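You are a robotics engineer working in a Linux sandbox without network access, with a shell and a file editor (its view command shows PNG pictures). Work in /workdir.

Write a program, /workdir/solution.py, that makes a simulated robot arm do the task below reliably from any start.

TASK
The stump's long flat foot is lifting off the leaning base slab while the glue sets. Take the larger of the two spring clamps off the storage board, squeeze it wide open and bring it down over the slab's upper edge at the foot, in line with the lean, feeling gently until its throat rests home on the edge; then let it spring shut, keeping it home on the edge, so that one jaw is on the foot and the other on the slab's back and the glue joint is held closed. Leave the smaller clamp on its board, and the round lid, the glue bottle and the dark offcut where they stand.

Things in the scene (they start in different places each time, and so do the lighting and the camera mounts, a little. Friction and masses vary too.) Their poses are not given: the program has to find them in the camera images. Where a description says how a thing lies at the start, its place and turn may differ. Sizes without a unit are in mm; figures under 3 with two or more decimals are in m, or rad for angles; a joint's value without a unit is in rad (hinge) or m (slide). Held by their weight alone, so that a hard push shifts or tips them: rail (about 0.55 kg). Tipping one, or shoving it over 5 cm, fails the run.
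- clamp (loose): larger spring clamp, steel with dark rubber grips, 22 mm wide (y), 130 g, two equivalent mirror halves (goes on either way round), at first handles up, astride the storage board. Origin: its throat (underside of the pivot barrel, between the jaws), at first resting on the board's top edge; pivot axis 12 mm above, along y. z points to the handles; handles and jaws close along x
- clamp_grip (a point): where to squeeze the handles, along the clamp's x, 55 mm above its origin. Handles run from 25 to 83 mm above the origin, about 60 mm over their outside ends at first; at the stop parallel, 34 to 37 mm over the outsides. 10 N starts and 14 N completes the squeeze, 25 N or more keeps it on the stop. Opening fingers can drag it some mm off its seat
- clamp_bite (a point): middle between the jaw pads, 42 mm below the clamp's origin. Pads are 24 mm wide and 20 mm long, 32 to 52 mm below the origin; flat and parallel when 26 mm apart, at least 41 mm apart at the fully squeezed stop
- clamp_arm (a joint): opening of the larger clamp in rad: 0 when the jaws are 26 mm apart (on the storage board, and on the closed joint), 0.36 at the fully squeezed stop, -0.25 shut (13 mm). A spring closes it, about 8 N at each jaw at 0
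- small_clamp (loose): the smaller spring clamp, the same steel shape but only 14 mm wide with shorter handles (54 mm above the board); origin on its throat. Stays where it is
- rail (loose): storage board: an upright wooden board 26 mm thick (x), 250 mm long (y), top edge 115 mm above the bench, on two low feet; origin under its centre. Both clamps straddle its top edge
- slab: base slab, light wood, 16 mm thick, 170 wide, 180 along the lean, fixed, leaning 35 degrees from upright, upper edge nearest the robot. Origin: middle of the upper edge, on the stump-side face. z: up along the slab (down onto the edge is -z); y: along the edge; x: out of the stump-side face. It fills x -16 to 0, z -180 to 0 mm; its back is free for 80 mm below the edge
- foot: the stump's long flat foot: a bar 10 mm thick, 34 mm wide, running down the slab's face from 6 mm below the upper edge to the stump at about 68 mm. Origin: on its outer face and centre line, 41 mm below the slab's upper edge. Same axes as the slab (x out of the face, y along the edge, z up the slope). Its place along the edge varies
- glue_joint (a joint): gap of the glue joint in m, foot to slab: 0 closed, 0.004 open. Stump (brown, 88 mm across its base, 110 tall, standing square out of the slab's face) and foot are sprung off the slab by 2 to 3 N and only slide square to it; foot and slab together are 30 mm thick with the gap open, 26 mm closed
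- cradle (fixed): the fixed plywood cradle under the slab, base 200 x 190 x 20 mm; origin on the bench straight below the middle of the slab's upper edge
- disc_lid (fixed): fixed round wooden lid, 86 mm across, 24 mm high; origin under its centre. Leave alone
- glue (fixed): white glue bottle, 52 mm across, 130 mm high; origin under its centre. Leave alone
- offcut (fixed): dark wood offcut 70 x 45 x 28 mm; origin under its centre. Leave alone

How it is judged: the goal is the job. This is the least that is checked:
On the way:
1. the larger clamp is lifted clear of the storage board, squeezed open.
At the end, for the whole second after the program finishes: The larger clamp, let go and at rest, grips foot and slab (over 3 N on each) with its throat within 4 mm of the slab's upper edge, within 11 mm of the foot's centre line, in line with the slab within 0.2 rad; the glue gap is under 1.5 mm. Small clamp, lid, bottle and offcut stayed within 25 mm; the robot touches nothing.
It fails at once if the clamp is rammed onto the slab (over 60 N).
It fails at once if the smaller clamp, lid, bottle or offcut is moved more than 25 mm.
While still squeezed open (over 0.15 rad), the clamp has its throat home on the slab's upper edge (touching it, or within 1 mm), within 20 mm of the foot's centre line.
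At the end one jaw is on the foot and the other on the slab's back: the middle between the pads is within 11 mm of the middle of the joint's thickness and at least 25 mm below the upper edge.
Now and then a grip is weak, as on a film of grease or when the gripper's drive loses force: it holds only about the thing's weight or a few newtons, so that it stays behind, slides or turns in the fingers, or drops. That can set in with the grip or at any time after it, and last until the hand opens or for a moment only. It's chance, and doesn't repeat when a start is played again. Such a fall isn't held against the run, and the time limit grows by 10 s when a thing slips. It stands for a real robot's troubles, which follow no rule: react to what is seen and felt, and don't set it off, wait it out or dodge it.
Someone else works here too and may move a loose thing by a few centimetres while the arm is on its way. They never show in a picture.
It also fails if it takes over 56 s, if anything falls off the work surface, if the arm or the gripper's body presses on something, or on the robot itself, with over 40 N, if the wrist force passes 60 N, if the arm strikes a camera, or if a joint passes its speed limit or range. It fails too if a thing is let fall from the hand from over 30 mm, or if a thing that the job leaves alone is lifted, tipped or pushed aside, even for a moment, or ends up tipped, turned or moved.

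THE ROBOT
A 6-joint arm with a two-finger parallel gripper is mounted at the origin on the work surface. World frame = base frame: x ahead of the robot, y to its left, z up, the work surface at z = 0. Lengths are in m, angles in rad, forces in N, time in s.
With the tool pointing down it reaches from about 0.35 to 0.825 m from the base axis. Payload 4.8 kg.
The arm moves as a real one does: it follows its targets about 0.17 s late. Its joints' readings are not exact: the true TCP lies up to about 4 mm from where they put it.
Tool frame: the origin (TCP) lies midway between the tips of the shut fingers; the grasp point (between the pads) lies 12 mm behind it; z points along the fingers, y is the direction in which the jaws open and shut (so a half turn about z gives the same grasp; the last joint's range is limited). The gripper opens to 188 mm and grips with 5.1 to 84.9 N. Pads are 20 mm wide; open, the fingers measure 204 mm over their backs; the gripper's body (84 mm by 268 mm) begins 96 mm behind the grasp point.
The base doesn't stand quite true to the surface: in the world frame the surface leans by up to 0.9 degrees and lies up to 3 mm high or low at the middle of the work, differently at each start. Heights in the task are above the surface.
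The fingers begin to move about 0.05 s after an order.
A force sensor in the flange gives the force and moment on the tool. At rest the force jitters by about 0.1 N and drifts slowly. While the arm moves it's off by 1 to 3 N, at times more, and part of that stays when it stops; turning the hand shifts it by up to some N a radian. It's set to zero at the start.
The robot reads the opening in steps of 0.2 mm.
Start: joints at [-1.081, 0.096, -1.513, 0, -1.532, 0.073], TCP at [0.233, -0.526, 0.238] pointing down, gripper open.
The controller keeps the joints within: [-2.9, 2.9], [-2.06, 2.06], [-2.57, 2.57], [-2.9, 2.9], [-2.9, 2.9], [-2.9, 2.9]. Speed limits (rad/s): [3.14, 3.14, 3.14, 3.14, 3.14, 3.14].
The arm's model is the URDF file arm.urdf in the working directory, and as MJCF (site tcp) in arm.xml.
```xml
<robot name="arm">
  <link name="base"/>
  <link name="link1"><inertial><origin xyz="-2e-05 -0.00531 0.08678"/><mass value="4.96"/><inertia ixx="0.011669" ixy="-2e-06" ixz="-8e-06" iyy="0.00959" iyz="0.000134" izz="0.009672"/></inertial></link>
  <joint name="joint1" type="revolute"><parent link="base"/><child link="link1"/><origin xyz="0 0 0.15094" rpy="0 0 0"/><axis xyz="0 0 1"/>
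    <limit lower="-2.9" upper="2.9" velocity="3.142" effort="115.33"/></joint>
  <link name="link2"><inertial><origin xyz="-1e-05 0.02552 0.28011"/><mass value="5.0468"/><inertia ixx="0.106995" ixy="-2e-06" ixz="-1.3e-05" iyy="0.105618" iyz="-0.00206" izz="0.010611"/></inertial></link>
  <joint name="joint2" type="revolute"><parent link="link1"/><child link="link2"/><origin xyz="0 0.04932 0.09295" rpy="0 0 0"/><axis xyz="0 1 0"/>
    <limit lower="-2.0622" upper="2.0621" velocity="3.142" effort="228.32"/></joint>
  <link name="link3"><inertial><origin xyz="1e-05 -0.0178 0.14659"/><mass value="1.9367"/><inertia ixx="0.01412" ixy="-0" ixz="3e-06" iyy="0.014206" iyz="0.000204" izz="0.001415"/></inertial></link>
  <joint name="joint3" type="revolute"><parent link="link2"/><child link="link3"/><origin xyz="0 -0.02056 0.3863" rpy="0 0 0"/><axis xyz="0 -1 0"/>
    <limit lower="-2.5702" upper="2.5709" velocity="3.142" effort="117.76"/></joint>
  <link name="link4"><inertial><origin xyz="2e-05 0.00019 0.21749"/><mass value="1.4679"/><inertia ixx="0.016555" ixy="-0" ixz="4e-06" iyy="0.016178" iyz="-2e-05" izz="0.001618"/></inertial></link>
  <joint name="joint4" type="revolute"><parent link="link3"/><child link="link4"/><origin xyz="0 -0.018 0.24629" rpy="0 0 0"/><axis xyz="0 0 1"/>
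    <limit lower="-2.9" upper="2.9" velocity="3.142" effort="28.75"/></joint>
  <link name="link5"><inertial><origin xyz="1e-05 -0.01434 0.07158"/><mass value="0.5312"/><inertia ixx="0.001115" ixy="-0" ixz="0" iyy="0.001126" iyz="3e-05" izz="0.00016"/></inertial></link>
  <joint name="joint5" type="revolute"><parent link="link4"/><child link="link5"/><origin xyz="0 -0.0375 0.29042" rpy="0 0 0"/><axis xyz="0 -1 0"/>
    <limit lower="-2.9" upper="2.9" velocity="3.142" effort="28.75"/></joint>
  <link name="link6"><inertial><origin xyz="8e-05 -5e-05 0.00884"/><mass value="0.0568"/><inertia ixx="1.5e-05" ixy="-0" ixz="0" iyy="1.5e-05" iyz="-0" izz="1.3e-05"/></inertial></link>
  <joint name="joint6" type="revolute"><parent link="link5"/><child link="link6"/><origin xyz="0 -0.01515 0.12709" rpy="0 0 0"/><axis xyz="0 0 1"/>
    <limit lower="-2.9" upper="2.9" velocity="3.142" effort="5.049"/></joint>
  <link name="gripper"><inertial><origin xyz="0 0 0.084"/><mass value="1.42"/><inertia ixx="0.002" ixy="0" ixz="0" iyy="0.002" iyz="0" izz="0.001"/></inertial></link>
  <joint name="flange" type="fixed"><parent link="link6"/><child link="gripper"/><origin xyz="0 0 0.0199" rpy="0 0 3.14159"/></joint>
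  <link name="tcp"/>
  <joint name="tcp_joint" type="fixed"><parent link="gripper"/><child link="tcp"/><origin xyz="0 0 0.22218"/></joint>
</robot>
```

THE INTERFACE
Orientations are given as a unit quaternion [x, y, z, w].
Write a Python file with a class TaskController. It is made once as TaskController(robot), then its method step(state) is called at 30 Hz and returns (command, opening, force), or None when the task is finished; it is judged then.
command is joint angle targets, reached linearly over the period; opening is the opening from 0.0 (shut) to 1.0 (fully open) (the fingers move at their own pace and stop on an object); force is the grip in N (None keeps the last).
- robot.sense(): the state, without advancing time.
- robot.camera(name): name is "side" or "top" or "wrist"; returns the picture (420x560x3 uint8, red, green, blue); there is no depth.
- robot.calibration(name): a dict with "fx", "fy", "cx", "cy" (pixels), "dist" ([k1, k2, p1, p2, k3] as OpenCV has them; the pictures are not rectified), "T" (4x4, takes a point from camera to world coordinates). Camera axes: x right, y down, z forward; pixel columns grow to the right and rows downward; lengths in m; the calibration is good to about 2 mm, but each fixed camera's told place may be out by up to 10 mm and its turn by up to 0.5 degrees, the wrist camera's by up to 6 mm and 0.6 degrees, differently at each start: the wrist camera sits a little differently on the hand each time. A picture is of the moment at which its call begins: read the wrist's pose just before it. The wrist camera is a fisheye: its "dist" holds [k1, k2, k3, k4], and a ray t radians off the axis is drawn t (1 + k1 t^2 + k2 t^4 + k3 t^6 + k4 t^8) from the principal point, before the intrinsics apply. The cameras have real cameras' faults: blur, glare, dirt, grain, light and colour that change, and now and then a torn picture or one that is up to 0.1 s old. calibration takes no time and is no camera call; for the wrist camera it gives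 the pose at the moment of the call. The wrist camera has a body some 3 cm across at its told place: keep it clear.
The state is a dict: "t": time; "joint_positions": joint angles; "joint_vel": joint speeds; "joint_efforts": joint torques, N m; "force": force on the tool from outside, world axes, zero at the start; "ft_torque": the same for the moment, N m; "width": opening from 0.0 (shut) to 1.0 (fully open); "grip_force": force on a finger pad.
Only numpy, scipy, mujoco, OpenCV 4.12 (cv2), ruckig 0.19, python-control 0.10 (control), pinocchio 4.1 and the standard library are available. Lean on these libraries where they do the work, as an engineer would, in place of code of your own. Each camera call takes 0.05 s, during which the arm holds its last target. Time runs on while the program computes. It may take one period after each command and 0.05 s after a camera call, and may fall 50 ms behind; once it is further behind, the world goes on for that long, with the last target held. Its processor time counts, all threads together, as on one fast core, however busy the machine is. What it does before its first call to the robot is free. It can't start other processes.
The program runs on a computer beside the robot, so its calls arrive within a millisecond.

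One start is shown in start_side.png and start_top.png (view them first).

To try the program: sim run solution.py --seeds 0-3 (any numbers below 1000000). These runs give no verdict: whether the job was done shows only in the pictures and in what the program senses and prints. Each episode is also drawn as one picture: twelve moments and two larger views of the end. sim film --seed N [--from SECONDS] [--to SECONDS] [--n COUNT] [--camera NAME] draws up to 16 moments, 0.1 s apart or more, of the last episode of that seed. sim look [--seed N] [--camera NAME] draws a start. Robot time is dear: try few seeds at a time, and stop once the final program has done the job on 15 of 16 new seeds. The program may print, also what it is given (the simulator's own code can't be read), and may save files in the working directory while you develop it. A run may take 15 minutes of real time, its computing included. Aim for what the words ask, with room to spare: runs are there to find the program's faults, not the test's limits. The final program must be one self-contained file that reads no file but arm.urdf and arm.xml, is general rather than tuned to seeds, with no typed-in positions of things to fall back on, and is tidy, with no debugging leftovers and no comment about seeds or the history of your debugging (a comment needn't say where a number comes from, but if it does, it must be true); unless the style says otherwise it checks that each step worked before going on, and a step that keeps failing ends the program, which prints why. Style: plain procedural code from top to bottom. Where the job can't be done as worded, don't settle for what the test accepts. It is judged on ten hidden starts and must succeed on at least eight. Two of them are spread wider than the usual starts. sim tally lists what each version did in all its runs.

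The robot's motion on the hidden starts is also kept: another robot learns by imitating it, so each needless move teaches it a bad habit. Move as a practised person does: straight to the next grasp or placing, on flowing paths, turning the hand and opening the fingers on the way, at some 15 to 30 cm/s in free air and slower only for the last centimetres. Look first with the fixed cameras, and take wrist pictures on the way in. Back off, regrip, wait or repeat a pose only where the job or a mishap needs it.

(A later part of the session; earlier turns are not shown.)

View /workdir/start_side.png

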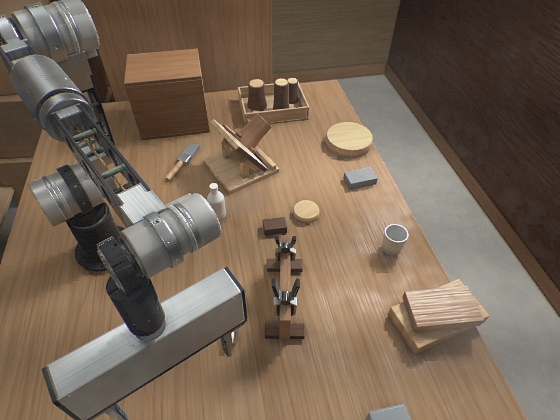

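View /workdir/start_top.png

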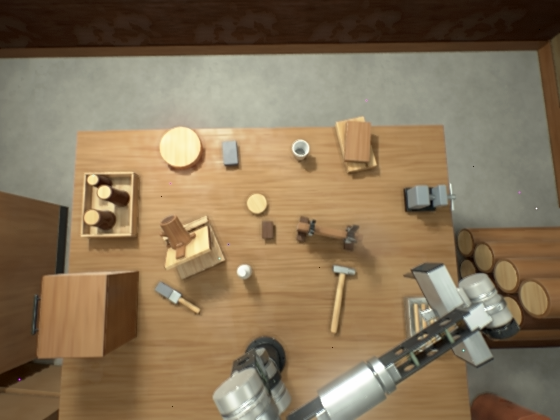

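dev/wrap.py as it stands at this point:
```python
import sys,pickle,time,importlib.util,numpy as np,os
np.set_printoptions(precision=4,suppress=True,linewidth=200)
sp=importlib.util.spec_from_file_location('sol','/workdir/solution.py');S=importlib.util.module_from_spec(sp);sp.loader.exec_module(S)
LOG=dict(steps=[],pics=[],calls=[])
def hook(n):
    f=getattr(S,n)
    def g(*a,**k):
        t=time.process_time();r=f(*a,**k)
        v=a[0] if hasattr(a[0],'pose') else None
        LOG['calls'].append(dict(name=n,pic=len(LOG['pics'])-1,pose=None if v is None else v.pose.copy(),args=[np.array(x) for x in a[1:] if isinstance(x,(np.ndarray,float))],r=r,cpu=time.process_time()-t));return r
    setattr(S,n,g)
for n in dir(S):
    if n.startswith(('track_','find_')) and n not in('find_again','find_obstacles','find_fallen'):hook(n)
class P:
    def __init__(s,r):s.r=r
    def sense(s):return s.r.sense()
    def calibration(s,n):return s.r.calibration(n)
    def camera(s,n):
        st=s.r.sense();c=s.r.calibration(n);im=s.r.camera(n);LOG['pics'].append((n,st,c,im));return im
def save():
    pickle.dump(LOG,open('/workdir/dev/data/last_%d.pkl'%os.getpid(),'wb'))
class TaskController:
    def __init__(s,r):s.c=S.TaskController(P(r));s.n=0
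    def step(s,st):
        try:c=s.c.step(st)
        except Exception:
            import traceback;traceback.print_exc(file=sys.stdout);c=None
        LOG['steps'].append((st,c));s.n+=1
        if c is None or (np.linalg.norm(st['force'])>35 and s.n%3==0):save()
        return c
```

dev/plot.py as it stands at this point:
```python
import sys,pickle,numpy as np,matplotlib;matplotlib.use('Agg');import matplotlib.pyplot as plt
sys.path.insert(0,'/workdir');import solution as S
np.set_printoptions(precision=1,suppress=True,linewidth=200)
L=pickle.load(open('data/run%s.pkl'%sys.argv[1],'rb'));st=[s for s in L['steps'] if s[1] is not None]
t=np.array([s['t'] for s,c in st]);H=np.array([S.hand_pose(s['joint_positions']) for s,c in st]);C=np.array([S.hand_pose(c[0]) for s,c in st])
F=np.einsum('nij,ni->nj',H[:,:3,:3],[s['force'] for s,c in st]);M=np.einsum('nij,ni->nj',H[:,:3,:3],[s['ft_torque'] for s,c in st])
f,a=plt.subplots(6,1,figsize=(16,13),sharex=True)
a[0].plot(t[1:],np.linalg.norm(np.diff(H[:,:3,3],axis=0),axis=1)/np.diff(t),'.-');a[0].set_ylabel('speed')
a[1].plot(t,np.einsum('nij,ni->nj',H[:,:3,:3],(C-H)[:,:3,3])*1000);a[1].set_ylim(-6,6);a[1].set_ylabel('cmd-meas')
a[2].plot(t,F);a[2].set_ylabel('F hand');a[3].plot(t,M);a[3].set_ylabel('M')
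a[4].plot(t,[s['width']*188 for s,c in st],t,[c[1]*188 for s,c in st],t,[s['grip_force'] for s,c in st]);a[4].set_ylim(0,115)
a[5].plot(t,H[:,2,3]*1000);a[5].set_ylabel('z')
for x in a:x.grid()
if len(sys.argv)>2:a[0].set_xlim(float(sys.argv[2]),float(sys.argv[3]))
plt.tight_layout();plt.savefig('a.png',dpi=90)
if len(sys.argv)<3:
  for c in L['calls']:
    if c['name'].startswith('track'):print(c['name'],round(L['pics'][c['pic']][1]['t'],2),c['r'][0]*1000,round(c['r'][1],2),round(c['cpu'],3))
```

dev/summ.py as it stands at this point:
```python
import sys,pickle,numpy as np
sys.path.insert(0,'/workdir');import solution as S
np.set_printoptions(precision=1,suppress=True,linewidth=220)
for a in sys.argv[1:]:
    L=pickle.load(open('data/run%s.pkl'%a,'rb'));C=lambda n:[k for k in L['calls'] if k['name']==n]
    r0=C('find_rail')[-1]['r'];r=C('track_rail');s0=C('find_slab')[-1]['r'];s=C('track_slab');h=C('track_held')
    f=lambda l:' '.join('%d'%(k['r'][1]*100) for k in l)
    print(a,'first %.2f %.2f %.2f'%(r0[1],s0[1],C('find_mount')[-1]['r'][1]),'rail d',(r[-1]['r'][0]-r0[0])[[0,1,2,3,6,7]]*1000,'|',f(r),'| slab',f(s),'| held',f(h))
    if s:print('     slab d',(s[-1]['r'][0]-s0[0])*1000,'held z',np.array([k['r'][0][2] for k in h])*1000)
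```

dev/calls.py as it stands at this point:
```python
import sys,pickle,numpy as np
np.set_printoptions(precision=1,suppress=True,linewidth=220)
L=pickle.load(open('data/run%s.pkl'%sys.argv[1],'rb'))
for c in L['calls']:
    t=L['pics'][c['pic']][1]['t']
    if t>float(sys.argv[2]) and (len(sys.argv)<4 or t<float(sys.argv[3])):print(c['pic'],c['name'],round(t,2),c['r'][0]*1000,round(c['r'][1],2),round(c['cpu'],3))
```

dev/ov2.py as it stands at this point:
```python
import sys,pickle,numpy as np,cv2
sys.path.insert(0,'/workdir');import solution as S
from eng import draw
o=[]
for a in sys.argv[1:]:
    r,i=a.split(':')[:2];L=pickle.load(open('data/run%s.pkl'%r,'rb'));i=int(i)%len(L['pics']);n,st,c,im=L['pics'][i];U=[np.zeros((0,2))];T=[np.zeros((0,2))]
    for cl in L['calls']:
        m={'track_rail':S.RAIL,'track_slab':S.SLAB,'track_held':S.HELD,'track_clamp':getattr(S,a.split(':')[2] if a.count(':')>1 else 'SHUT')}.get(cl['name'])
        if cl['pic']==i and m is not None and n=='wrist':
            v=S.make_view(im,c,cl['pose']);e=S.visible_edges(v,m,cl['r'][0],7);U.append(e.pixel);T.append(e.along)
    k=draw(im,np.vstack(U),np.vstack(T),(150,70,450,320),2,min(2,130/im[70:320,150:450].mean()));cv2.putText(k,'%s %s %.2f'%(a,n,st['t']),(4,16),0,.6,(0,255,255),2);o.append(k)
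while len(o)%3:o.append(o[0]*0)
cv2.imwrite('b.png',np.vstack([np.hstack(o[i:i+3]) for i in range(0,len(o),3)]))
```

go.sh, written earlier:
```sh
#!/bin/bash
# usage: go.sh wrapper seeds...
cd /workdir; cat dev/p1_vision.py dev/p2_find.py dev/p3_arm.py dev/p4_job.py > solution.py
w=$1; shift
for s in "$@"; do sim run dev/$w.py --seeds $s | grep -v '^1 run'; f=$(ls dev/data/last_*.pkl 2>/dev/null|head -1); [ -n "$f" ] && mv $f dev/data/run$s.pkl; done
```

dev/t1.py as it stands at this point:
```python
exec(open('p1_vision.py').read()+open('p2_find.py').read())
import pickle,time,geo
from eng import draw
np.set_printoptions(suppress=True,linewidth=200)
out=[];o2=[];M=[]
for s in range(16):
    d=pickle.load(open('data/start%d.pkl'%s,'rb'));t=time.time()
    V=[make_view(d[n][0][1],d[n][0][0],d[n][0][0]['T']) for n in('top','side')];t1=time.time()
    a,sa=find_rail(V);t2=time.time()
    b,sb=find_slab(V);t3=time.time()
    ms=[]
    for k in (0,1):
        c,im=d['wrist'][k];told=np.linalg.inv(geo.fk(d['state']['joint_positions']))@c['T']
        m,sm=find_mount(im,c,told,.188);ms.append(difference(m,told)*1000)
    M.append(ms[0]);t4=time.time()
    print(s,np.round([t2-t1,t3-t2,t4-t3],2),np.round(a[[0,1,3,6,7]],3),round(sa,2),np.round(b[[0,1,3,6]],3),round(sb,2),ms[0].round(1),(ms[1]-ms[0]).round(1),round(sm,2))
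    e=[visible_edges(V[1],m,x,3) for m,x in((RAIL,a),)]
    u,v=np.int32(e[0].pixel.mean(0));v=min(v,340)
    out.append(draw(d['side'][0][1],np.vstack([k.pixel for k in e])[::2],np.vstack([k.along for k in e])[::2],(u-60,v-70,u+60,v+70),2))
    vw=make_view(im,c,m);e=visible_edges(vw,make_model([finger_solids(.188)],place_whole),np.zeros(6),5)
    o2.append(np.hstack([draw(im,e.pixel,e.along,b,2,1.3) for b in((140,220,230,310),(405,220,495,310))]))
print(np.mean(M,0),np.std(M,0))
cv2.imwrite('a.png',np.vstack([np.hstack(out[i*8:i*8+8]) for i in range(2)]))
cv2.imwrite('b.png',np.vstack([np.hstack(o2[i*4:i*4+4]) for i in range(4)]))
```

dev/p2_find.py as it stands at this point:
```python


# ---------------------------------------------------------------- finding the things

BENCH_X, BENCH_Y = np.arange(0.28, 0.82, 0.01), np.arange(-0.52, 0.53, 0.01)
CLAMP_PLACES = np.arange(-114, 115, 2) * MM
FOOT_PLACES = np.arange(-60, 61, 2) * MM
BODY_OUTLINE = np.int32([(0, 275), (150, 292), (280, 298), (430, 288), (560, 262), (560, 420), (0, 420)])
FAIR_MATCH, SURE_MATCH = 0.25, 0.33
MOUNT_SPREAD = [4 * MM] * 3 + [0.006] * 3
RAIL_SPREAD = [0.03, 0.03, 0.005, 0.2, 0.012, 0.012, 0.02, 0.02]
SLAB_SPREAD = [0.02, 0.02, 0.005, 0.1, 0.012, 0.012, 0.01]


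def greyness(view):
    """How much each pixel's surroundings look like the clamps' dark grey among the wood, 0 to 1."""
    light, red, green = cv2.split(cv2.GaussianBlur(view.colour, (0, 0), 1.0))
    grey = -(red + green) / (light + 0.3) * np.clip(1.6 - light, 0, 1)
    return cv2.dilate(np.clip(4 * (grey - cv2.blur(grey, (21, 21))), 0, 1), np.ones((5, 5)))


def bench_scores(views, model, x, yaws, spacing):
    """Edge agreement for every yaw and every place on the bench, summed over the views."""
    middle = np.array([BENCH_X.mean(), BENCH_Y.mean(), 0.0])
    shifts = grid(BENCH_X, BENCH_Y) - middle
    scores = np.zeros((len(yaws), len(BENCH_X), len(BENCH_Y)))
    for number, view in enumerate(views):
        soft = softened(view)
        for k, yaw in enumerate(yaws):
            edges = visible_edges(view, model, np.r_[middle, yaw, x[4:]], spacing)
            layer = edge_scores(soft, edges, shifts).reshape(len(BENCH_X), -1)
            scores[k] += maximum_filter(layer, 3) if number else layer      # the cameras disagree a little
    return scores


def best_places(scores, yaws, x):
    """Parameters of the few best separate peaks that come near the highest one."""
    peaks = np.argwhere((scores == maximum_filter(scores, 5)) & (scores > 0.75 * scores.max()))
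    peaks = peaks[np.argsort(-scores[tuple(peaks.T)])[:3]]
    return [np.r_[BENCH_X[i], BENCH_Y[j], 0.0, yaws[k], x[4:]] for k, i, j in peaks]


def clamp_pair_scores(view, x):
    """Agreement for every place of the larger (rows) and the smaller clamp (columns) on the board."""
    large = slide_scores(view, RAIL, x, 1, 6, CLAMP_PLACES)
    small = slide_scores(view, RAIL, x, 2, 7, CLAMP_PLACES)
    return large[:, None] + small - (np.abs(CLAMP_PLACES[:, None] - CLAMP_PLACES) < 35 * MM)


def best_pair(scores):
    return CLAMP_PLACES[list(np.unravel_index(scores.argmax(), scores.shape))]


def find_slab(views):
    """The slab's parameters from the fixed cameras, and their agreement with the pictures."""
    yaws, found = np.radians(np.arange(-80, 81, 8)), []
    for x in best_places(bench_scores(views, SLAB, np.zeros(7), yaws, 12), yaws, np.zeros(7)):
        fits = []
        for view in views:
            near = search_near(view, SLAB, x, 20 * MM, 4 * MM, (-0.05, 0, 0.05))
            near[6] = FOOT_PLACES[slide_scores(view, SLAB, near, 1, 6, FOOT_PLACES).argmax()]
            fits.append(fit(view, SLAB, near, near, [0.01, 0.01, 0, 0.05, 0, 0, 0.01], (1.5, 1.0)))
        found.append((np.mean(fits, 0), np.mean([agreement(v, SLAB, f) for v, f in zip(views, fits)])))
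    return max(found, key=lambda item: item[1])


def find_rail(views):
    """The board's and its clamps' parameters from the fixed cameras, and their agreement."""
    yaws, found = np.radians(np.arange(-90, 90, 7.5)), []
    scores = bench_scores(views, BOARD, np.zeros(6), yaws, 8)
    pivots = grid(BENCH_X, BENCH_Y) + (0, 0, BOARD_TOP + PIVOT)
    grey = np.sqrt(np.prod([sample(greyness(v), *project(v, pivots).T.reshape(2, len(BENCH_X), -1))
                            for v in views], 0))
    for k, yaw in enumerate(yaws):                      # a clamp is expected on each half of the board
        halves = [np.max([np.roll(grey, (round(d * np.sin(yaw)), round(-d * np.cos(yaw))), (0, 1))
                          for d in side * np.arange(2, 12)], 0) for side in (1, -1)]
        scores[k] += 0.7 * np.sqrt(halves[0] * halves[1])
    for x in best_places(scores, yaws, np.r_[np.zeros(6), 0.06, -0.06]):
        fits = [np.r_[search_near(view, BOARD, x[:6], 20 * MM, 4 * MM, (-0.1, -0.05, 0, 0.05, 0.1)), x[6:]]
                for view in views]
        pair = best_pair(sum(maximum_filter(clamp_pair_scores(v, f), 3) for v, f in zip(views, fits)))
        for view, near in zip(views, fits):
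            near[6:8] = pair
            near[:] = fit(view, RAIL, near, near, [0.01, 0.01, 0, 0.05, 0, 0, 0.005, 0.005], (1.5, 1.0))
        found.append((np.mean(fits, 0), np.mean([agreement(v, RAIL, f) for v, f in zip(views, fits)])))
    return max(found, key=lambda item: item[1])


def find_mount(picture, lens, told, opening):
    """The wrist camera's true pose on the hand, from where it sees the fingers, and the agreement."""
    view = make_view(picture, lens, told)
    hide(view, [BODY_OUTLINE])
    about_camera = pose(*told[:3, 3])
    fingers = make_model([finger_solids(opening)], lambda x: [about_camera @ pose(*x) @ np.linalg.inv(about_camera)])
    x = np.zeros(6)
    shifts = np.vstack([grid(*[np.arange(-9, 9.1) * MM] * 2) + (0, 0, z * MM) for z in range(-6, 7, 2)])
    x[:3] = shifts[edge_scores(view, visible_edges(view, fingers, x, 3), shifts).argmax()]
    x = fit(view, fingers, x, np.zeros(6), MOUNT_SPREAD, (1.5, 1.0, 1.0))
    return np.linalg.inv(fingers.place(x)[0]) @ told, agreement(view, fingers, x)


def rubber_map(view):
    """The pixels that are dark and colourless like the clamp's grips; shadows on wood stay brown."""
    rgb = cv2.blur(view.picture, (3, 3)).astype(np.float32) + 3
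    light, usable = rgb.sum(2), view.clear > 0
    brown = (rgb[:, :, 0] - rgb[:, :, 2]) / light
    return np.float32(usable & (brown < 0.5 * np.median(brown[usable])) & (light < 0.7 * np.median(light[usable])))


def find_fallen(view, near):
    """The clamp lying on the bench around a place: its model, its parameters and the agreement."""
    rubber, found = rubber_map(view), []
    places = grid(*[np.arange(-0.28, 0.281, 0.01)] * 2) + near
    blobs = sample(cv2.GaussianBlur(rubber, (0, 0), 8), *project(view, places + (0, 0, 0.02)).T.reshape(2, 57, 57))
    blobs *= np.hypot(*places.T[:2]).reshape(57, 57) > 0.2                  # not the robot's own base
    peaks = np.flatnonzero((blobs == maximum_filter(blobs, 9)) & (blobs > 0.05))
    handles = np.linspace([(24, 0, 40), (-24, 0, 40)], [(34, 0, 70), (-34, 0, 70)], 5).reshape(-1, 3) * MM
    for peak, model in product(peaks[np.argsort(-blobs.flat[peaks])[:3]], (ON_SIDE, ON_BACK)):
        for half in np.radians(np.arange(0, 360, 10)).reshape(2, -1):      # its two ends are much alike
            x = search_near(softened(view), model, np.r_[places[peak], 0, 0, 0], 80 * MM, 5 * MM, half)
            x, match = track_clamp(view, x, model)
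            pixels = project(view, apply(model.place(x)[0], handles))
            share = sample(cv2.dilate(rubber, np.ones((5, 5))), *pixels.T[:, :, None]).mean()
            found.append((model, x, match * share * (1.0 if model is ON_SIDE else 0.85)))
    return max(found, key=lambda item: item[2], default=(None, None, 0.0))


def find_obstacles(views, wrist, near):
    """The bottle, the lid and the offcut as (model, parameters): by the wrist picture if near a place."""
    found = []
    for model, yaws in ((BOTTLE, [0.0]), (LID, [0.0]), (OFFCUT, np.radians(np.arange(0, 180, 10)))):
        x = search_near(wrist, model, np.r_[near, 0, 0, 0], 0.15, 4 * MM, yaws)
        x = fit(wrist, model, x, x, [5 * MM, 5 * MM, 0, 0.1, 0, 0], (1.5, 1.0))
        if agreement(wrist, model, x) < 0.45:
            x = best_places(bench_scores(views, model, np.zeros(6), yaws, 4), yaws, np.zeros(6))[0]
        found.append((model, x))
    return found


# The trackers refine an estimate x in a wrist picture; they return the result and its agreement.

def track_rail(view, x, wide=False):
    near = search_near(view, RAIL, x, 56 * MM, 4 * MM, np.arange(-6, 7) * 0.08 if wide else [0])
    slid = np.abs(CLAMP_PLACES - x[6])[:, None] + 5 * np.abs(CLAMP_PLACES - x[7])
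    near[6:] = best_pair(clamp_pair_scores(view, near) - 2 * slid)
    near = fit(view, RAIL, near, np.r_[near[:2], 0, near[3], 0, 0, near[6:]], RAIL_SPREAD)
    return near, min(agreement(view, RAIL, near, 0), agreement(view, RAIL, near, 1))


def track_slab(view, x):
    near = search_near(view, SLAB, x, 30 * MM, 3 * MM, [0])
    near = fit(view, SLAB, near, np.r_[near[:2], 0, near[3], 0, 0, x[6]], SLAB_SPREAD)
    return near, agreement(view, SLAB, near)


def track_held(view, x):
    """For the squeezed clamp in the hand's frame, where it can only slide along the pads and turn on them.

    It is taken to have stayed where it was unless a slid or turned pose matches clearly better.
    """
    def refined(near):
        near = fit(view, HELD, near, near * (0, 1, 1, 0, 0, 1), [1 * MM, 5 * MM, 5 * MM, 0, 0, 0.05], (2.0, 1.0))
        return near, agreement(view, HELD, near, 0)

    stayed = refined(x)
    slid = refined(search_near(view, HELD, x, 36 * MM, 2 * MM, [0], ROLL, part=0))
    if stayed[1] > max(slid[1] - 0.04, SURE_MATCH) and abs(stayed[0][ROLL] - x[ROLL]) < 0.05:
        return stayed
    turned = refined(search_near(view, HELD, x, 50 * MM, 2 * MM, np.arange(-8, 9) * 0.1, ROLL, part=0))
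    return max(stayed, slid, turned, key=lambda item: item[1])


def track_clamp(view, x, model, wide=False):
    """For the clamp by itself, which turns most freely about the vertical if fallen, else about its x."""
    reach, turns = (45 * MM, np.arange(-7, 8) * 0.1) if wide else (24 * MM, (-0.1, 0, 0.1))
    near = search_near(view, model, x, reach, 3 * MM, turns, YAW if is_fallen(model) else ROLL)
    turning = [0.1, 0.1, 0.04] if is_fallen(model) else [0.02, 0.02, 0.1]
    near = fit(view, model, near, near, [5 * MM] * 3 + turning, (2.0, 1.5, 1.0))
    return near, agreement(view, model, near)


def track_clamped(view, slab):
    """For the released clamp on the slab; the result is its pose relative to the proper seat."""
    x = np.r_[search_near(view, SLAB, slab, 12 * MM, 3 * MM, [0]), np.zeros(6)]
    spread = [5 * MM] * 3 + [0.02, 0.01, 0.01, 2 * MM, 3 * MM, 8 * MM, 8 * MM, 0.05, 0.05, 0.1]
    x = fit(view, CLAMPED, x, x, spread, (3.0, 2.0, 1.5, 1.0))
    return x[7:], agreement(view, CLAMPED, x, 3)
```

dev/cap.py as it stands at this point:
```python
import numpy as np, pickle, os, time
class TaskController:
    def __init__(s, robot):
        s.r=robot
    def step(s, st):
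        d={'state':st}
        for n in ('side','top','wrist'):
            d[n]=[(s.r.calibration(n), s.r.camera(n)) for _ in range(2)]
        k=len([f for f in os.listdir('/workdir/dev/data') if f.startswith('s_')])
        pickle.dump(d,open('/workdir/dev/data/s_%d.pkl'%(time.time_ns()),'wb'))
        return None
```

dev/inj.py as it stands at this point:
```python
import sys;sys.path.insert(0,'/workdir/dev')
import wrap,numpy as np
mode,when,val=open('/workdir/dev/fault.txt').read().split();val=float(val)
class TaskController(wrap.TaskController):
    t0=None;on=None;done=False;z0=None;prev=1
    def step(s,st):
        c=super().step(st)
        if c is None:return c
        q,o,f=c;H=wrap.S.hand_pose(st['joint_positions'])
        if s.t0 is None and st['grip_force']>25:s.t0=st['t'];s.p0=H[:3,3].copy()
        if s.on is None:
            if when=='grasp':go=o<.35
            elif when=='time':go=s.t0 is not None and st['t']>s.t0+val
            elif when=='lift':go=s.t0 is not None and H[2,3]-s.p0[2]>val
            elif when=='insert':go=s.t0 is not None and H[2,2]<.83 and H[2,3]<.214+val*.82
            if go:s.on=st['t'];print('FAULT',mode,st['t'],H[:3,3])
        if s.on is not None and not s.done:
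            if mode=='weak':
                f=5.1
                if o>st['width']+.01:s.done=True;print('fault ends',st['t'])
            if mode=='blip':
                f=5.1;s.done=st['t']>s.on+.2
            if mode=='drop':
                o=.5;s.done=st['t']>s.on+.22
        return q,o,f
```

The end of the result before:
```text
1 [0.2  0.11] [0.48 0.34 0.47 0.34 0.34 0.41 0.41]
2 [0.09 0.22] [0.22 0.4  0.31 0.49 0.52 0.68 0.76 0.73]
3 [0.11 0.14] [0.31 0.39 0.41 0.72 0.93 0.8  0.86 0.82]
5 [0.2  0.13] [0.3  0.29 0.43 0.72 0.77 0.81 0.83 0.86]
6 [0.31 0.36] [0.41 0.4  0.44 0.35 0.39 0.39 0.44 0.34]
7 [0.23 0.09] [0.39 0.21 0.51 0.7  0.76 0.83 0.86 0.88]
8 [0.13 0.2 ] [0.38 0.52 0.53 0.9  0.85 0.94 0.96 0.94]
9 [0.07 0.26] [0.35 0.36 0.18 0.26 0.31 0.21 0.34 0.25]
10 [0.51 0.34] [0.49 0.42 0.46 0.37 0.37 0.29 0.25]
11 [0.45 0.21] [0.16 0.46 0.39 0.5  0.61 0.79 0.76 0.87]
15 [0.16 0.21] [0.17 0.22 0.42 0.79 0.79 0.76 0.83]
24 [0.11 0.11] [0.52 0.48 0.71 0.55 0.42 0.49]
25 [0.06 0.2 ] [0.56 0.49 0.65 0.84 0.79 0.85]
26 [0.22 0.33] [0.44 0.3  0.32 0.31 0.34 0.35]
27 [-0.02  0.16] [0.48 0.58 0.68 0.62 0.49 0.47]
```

```bash
cd /workdir/dev; export OMP_NUM_THREADS=1; python3 - <<'E'
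s=open('p2_find.py').read()
s=s.replace('''    slid = np.abs(CLAMP_PLACES - x[6])[:, None] + 5 * np.abs(CLAMP_PLACES - x[7])
    near[6:] = best_pair(clamp_pair_scores(view, near) - 2 * slid)
''','''    # Either clamp may have been slid along the board, or the two may have been mistaken for each other.
    slid = 2 * np.abs(CLAMP_PLACES - x[6])[:, None] + 6 * np.abs(CLAMP_PLACES - x[7])
    near[6:] = best_pair(clamp_pair_scores(view, near) - np.minimum(slid, slid.T + 0.15))
''')
open('p2_find.py','w').write(s)
E
cat > inj2.py <<'E'
import sys;sys.path.insert(0,'/workdir/dev')
import wrap,numpy as np
S=wrap.S
mode=open('/workdir/dev/fault.txt').read().split()[0]
fr=S.find_rail
def bad(v):
    x,m=fr(v);x=x.copy()
    if mode=='moved':x[:4]+=(.03,-.03,0,.2)
    if mode=='swap':x[6:8]=x[7],x[6]
    return x,m
S.find_rail=bad
ss=S.seat_on_slab;bias=[.013 if mode=='block' else 0]
S.seat_on_slab=lambda sc:ss(sc)@S.pose(x=bias[0])
mv=S.halt
def h(a):bias[0]=0;mv(a)
S.halt=h
class TaskController(wrap.TaskController):
    on=None;z=None
    def step(s,st):
        H=S.hand_pose(st['joint_positions'])
        if s.z is None and st['grip_force']>25:s.z=H[2,3]
        active=mode=='behind' and s.z is not None and s.on!='over' and H[2,3]>s.z+.002
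        if active and H[2,3]>s.z+.042:s.on='over';active=False;print('fingers off',st['t'])
        if active:st=dict(st,width=.18)
        if s.on=='over' and st['width']>.15 and not hasattr(s,'k'):st=dict(st,width=.12)
        elif s.on=='over':s.k=1
        c=super().step(st)
        if c is not None and active:c=(c[0],.36,c[2])
        return c
E
run(){ echo "== $1"; echo $1 > fault.txt; ./go.sh inj2 $2 | grep -v printed; }; run moved 28; run swap 29; run behind 30; run block 31; python3 end.py 28 29 30 31; python3 plot.py 28 | grep rail
```

View /workdir/dev/a.png

```text
== moved
seed 28: ran (13.71 s, 0.59 s of it while the program computed)
  peaks (forces smoothed over 0.04 s; joint_speed as a share of its limit): {'wrist_N': 16.7, 'joint_speed': 0.29}
    Done: the clamp is home on the slab's edge, over the foot.
seed 28 drawn, picture: /workdir/pics/film_47_28.png
== swap
seed 29: ran (9.87 s, 1.47 s of it while the program computed)
  peaks (forces smoothed over 0.04 s; joint_speed as a share of its limit): {'wrist_N': 2.17, 'joint_speed': 0.29}
    Stopped: the clamp cannot be seen well enough to take it.
seed 29 drawn, picture: /workdir/pics/film_48_29.png
== behind
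seed 30: ran (17.25 s, 0.65 s of it while the program computed)
  peaks (forces smoothed over 0.04 s; joint_speed as a share of its limit): {'wrist_N': 14.69, 'joint_speed': 0.39}
    fingers off 5.6
    At 5.6 s: the handles left their stop.
    At 6.7 s: the grip did not hold.
    Done: the clamp is home on the slab's edge, over the foot.
seed 30 drawn, picture: /workdir/pics/film_49_30.png
== block
seed 31: ran (16.16 s, 1.74 s of it while the program computed)
  peaks (forces smoothed over 0.04 s; joint_speed as a share of its limit): {'wrist_N': 14.64, 'joint_speed': 0.51}
    At 8.9 s: a jaw met something.
    Done: the clamp is home on the slab's edge, over the foot.
seed 31 drawn, picture: /workdir/pics/film_50_31.png
28 clamp in foot frame [-3.4 -0.2  1.6 -6.2 10.1 -0.8] gap 0.2 match 0.34 held [  0.4   1.9 -46.9   0.    0.   10.4]
30 clamp in foot frame [-3.1 -1.1 -1.1  0.7 18.3  0.4] gap -0.1 match 0.42 held [ -0.5   0.9 -49.7   0.    0.   -6.3]
31 clamp in foot frame [-2.7  0.4  2.6  1.1  0.2  8.7] gap 0.1 match 0.39 held [ -0.2   1.  -45.9   0.    0.   15.7]
track_rail 1.85 [ 529.2 -202.3   -2.8  900.7   -1.4   -1.7   73.6  -59.8] 0.06 0.024
track_rail 2.07 [ 526.4 -201.6    0.1  931.2    5.5   -0.5   70.   -60.9] 0.12 0.026
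track_rail 2.28 [ 516.9 -240.     0.4  954.6    0.1   -0.9   60.4  -61.4] 0.01 0.029
track_rail 2.5 [ 521.2 -212.6   -4.1  747.7   -2.6   -5.7   74.3  -58.4] 0.27 0.067
track_rail 2.72 [ 518.  -215.8   -5.5  742.5   -2.3   -6.7   74.3  -59.1] 0.35 0.028
track_rail 2.93 [ 517.3 -216.1   -1.8  742.    -3.    -6.6   74.2  -59.7] 0.39 0.028
track_rail 3.15 [ 517.2 -215.8   -1.9  744.6   -2.6   -5.    74.2  -59.8] 0.35 0.024
track_rail 3.37 [ 517.6 -216.2   -1.2  744.7   -2.6   -4.9   74.5  -59.4] 0.36 0.032
```

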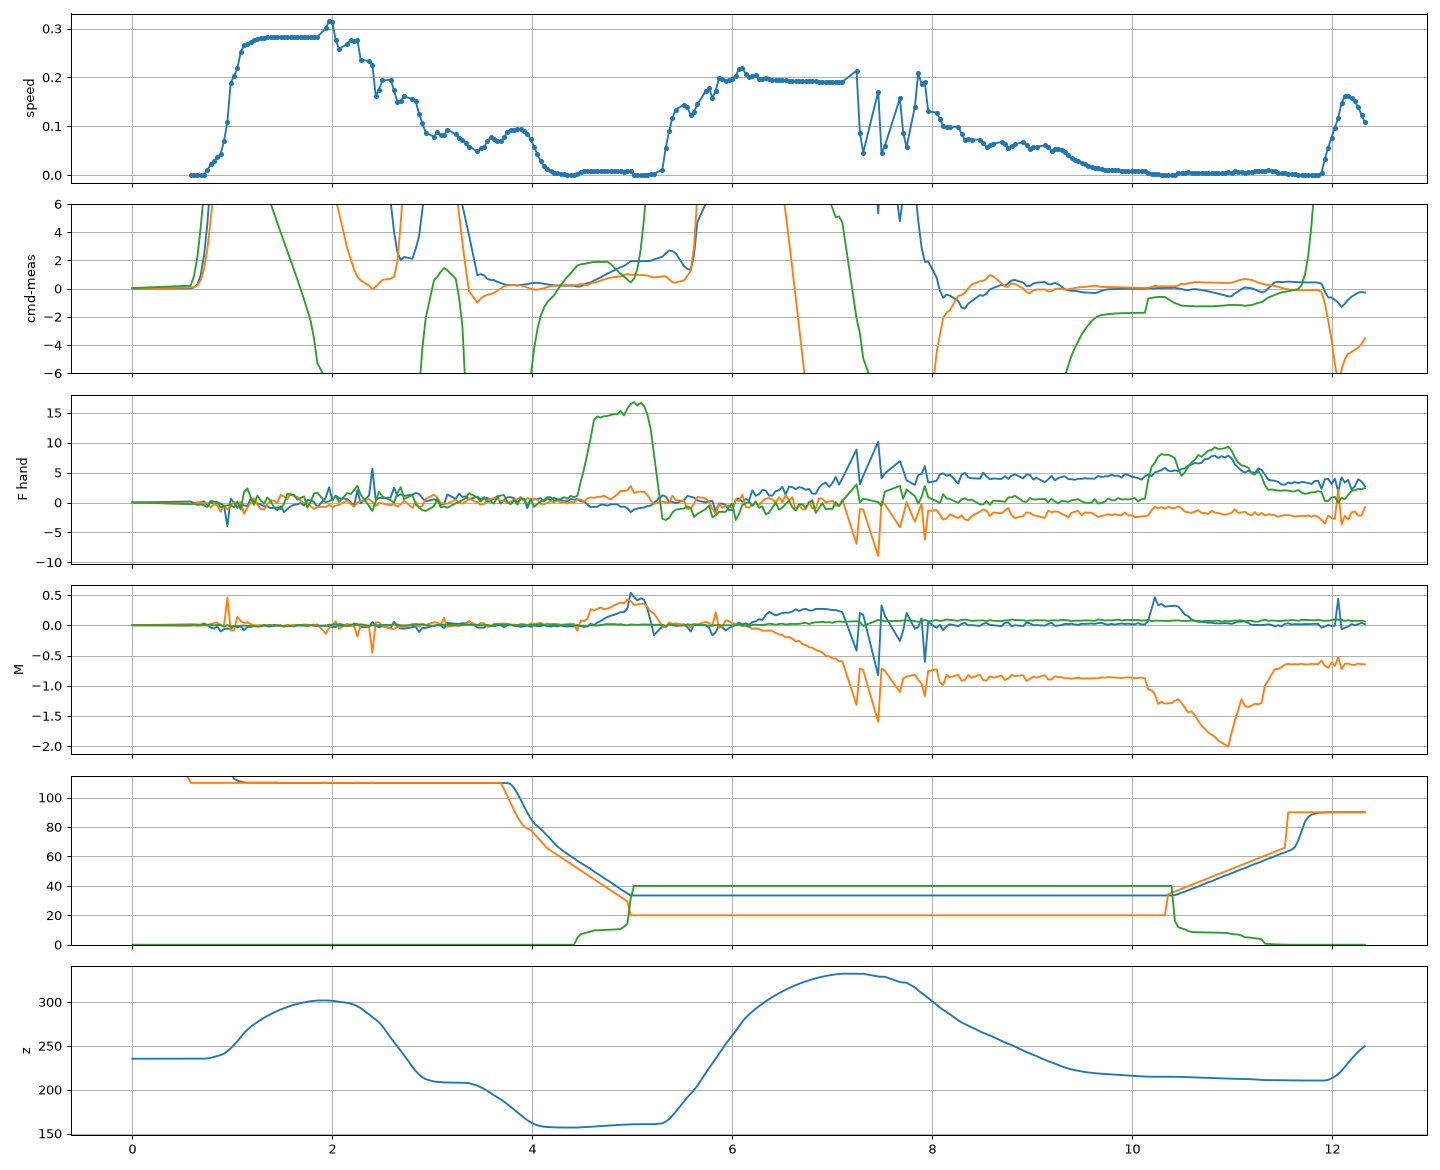

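```bash
cd /workdir/dev; export OMP_NUM_THREADS=1; python3 summ.py 28 29 30 31; python3 calls.py 29 1 4.5; python3 ov2.py 28:7 28:15 28:19 29:5 29:7 29:12 31:7 31:15 31:20
```

View /workdir/dev/b.png

```text
28 first 0.39 0.58 0.49 rail d [ 2.2 -6.5 -1.2 -1.6  1.3  0.5] | 6 11 1 27 35 38 34 36 | slab 51 51 52 59 60 59 61 60 60 59 | held 37 38 36 32 31 30 42 41 42 41 41 40 41
     slab d [ 6.8 -5.1 -4.7 -2.3 -1.6  3.4 -2. ] held z [-46.6 -46.3 -46.3 -47.2 -48.1 -48.6 -47.5 -47.1 -47.  -46.4 -46.6 -46.9 -47.1]
29 first 0.38 0.56 0.43 rail d [  -1.7    2.9    1.8    2.4  138.4 -138.6] | 15 16 11 19 13 17 15 19 19 17 16 17 16 16 20 18 20 18 17 20 20 18 19 21 17 20 20 19 18 17 19 | slab  | held 
30 first 0.44 0.62 0.64 rail d [ 1.2 -1.1 -1.2 -9.5  0.5 -1.1] | 28 34 38 35 38 38 | slab 51 62 60 60 59 59 57 59 59 | held 47 32 16 45 45 44 49 45 49 46 45 45 46 48 45
     slab d [  4.    2.2  -6.3 -11.8  -3.3   0.5   1.2] held z [-48.4 -49.3 -86.1 -49.3 -50.1 -50.3 -49.4 -49.5 -49.7 -49.  -48.9 -49.8 -49.4 -49.7 -49.8]
31 first 0.31 0.61 0.65 rail d [-2.3 -1.8 -0.7 -7.8  2.1  4.1] | 32 29 31 27 36 37 | slab 62 60 59 57 58 58 59 59 61 60 60 59 58 59 58 58 59 | held 31 32 32 34 31 29 27 26 28 29 27 27 29 29 29 29 28 28 29 28 27
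     slab d [  0.8   4.9  -6.8  -9.3 -12.3   6.4   0.2] held z [-46.6 -45.8 -45.9 -46.1 -46.  -45.8 -46.2 -46.2 -46.1 -46.1 -45.9 -46.  -46.  -46.1 -46.  -45.9 -46.  -45.7 -45.9 -45.9 -46.1]
3 track_rail 1.74 [ 491.4 -319.2    0.6  137.1   -2.1    2.5   69.6  -75.2] 0.16 0.022
4 track_rail 1.96 [ 490.7 -320.3    0.2  128.4   -1.7   -0.4   72.   -74.6] 0.17 0.024
5 track_rail 2.17 [ 490.9 -313.6    1.   118.9   -1.3   -4.5   65.3  -74.7] 0.11 0.024
6 track_rail 2.39 [ 490.5 -320.     1.2  127.7    3.4   -4.3   70.7  -68.2] 0.19 0.079
7 track_rail 2.61 [ 490.  -319.6    0.7  128.4    2.5   -3.8   70.5  -68.5] 0.13 0.086
8 track_rail 2.83 [ 489.4 -313.6   -1.2  129.9    0.6   -3.8   64.7  -74.8] 0.17 0.094
9 track_rail 3.04 [ 489.5 -317.4   -2.4  127.8    0.5   -8.1   67.5  -72.3] 0.16 0.098
10 track_rail 3.26 [ 490.6 -319.6    0.7  131.2    2.3   -2.8   70.7  -67.5] 0.19 0.097
11 track_rail 3.48 [ 489.7 -316.5    0.9  127.3    0.5   -3.3   67.4  -71.6] 0.19 0.095
12 track_rail 3.71 [ 489.4 -313.7    0.1  129.     0.5   -6.7   64.7  -74.2] 0.17 0.091
13 track_rail 3.92 [ 489.7 -317.8    0.6  126.8    5.2   -6.    68.2  -70.5] 0.17 0.091
14 track_rail 4.16 [ 489.8 -317.1   -1.   128.3    2.4   -0.7   69.2  -72.1] 0.17 0.101
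15 track_rail 4.39 [ 489.8 -318.4    0.3  128.3    2.2   -4.9   69.1  -69.9] 0.17 0.1
```

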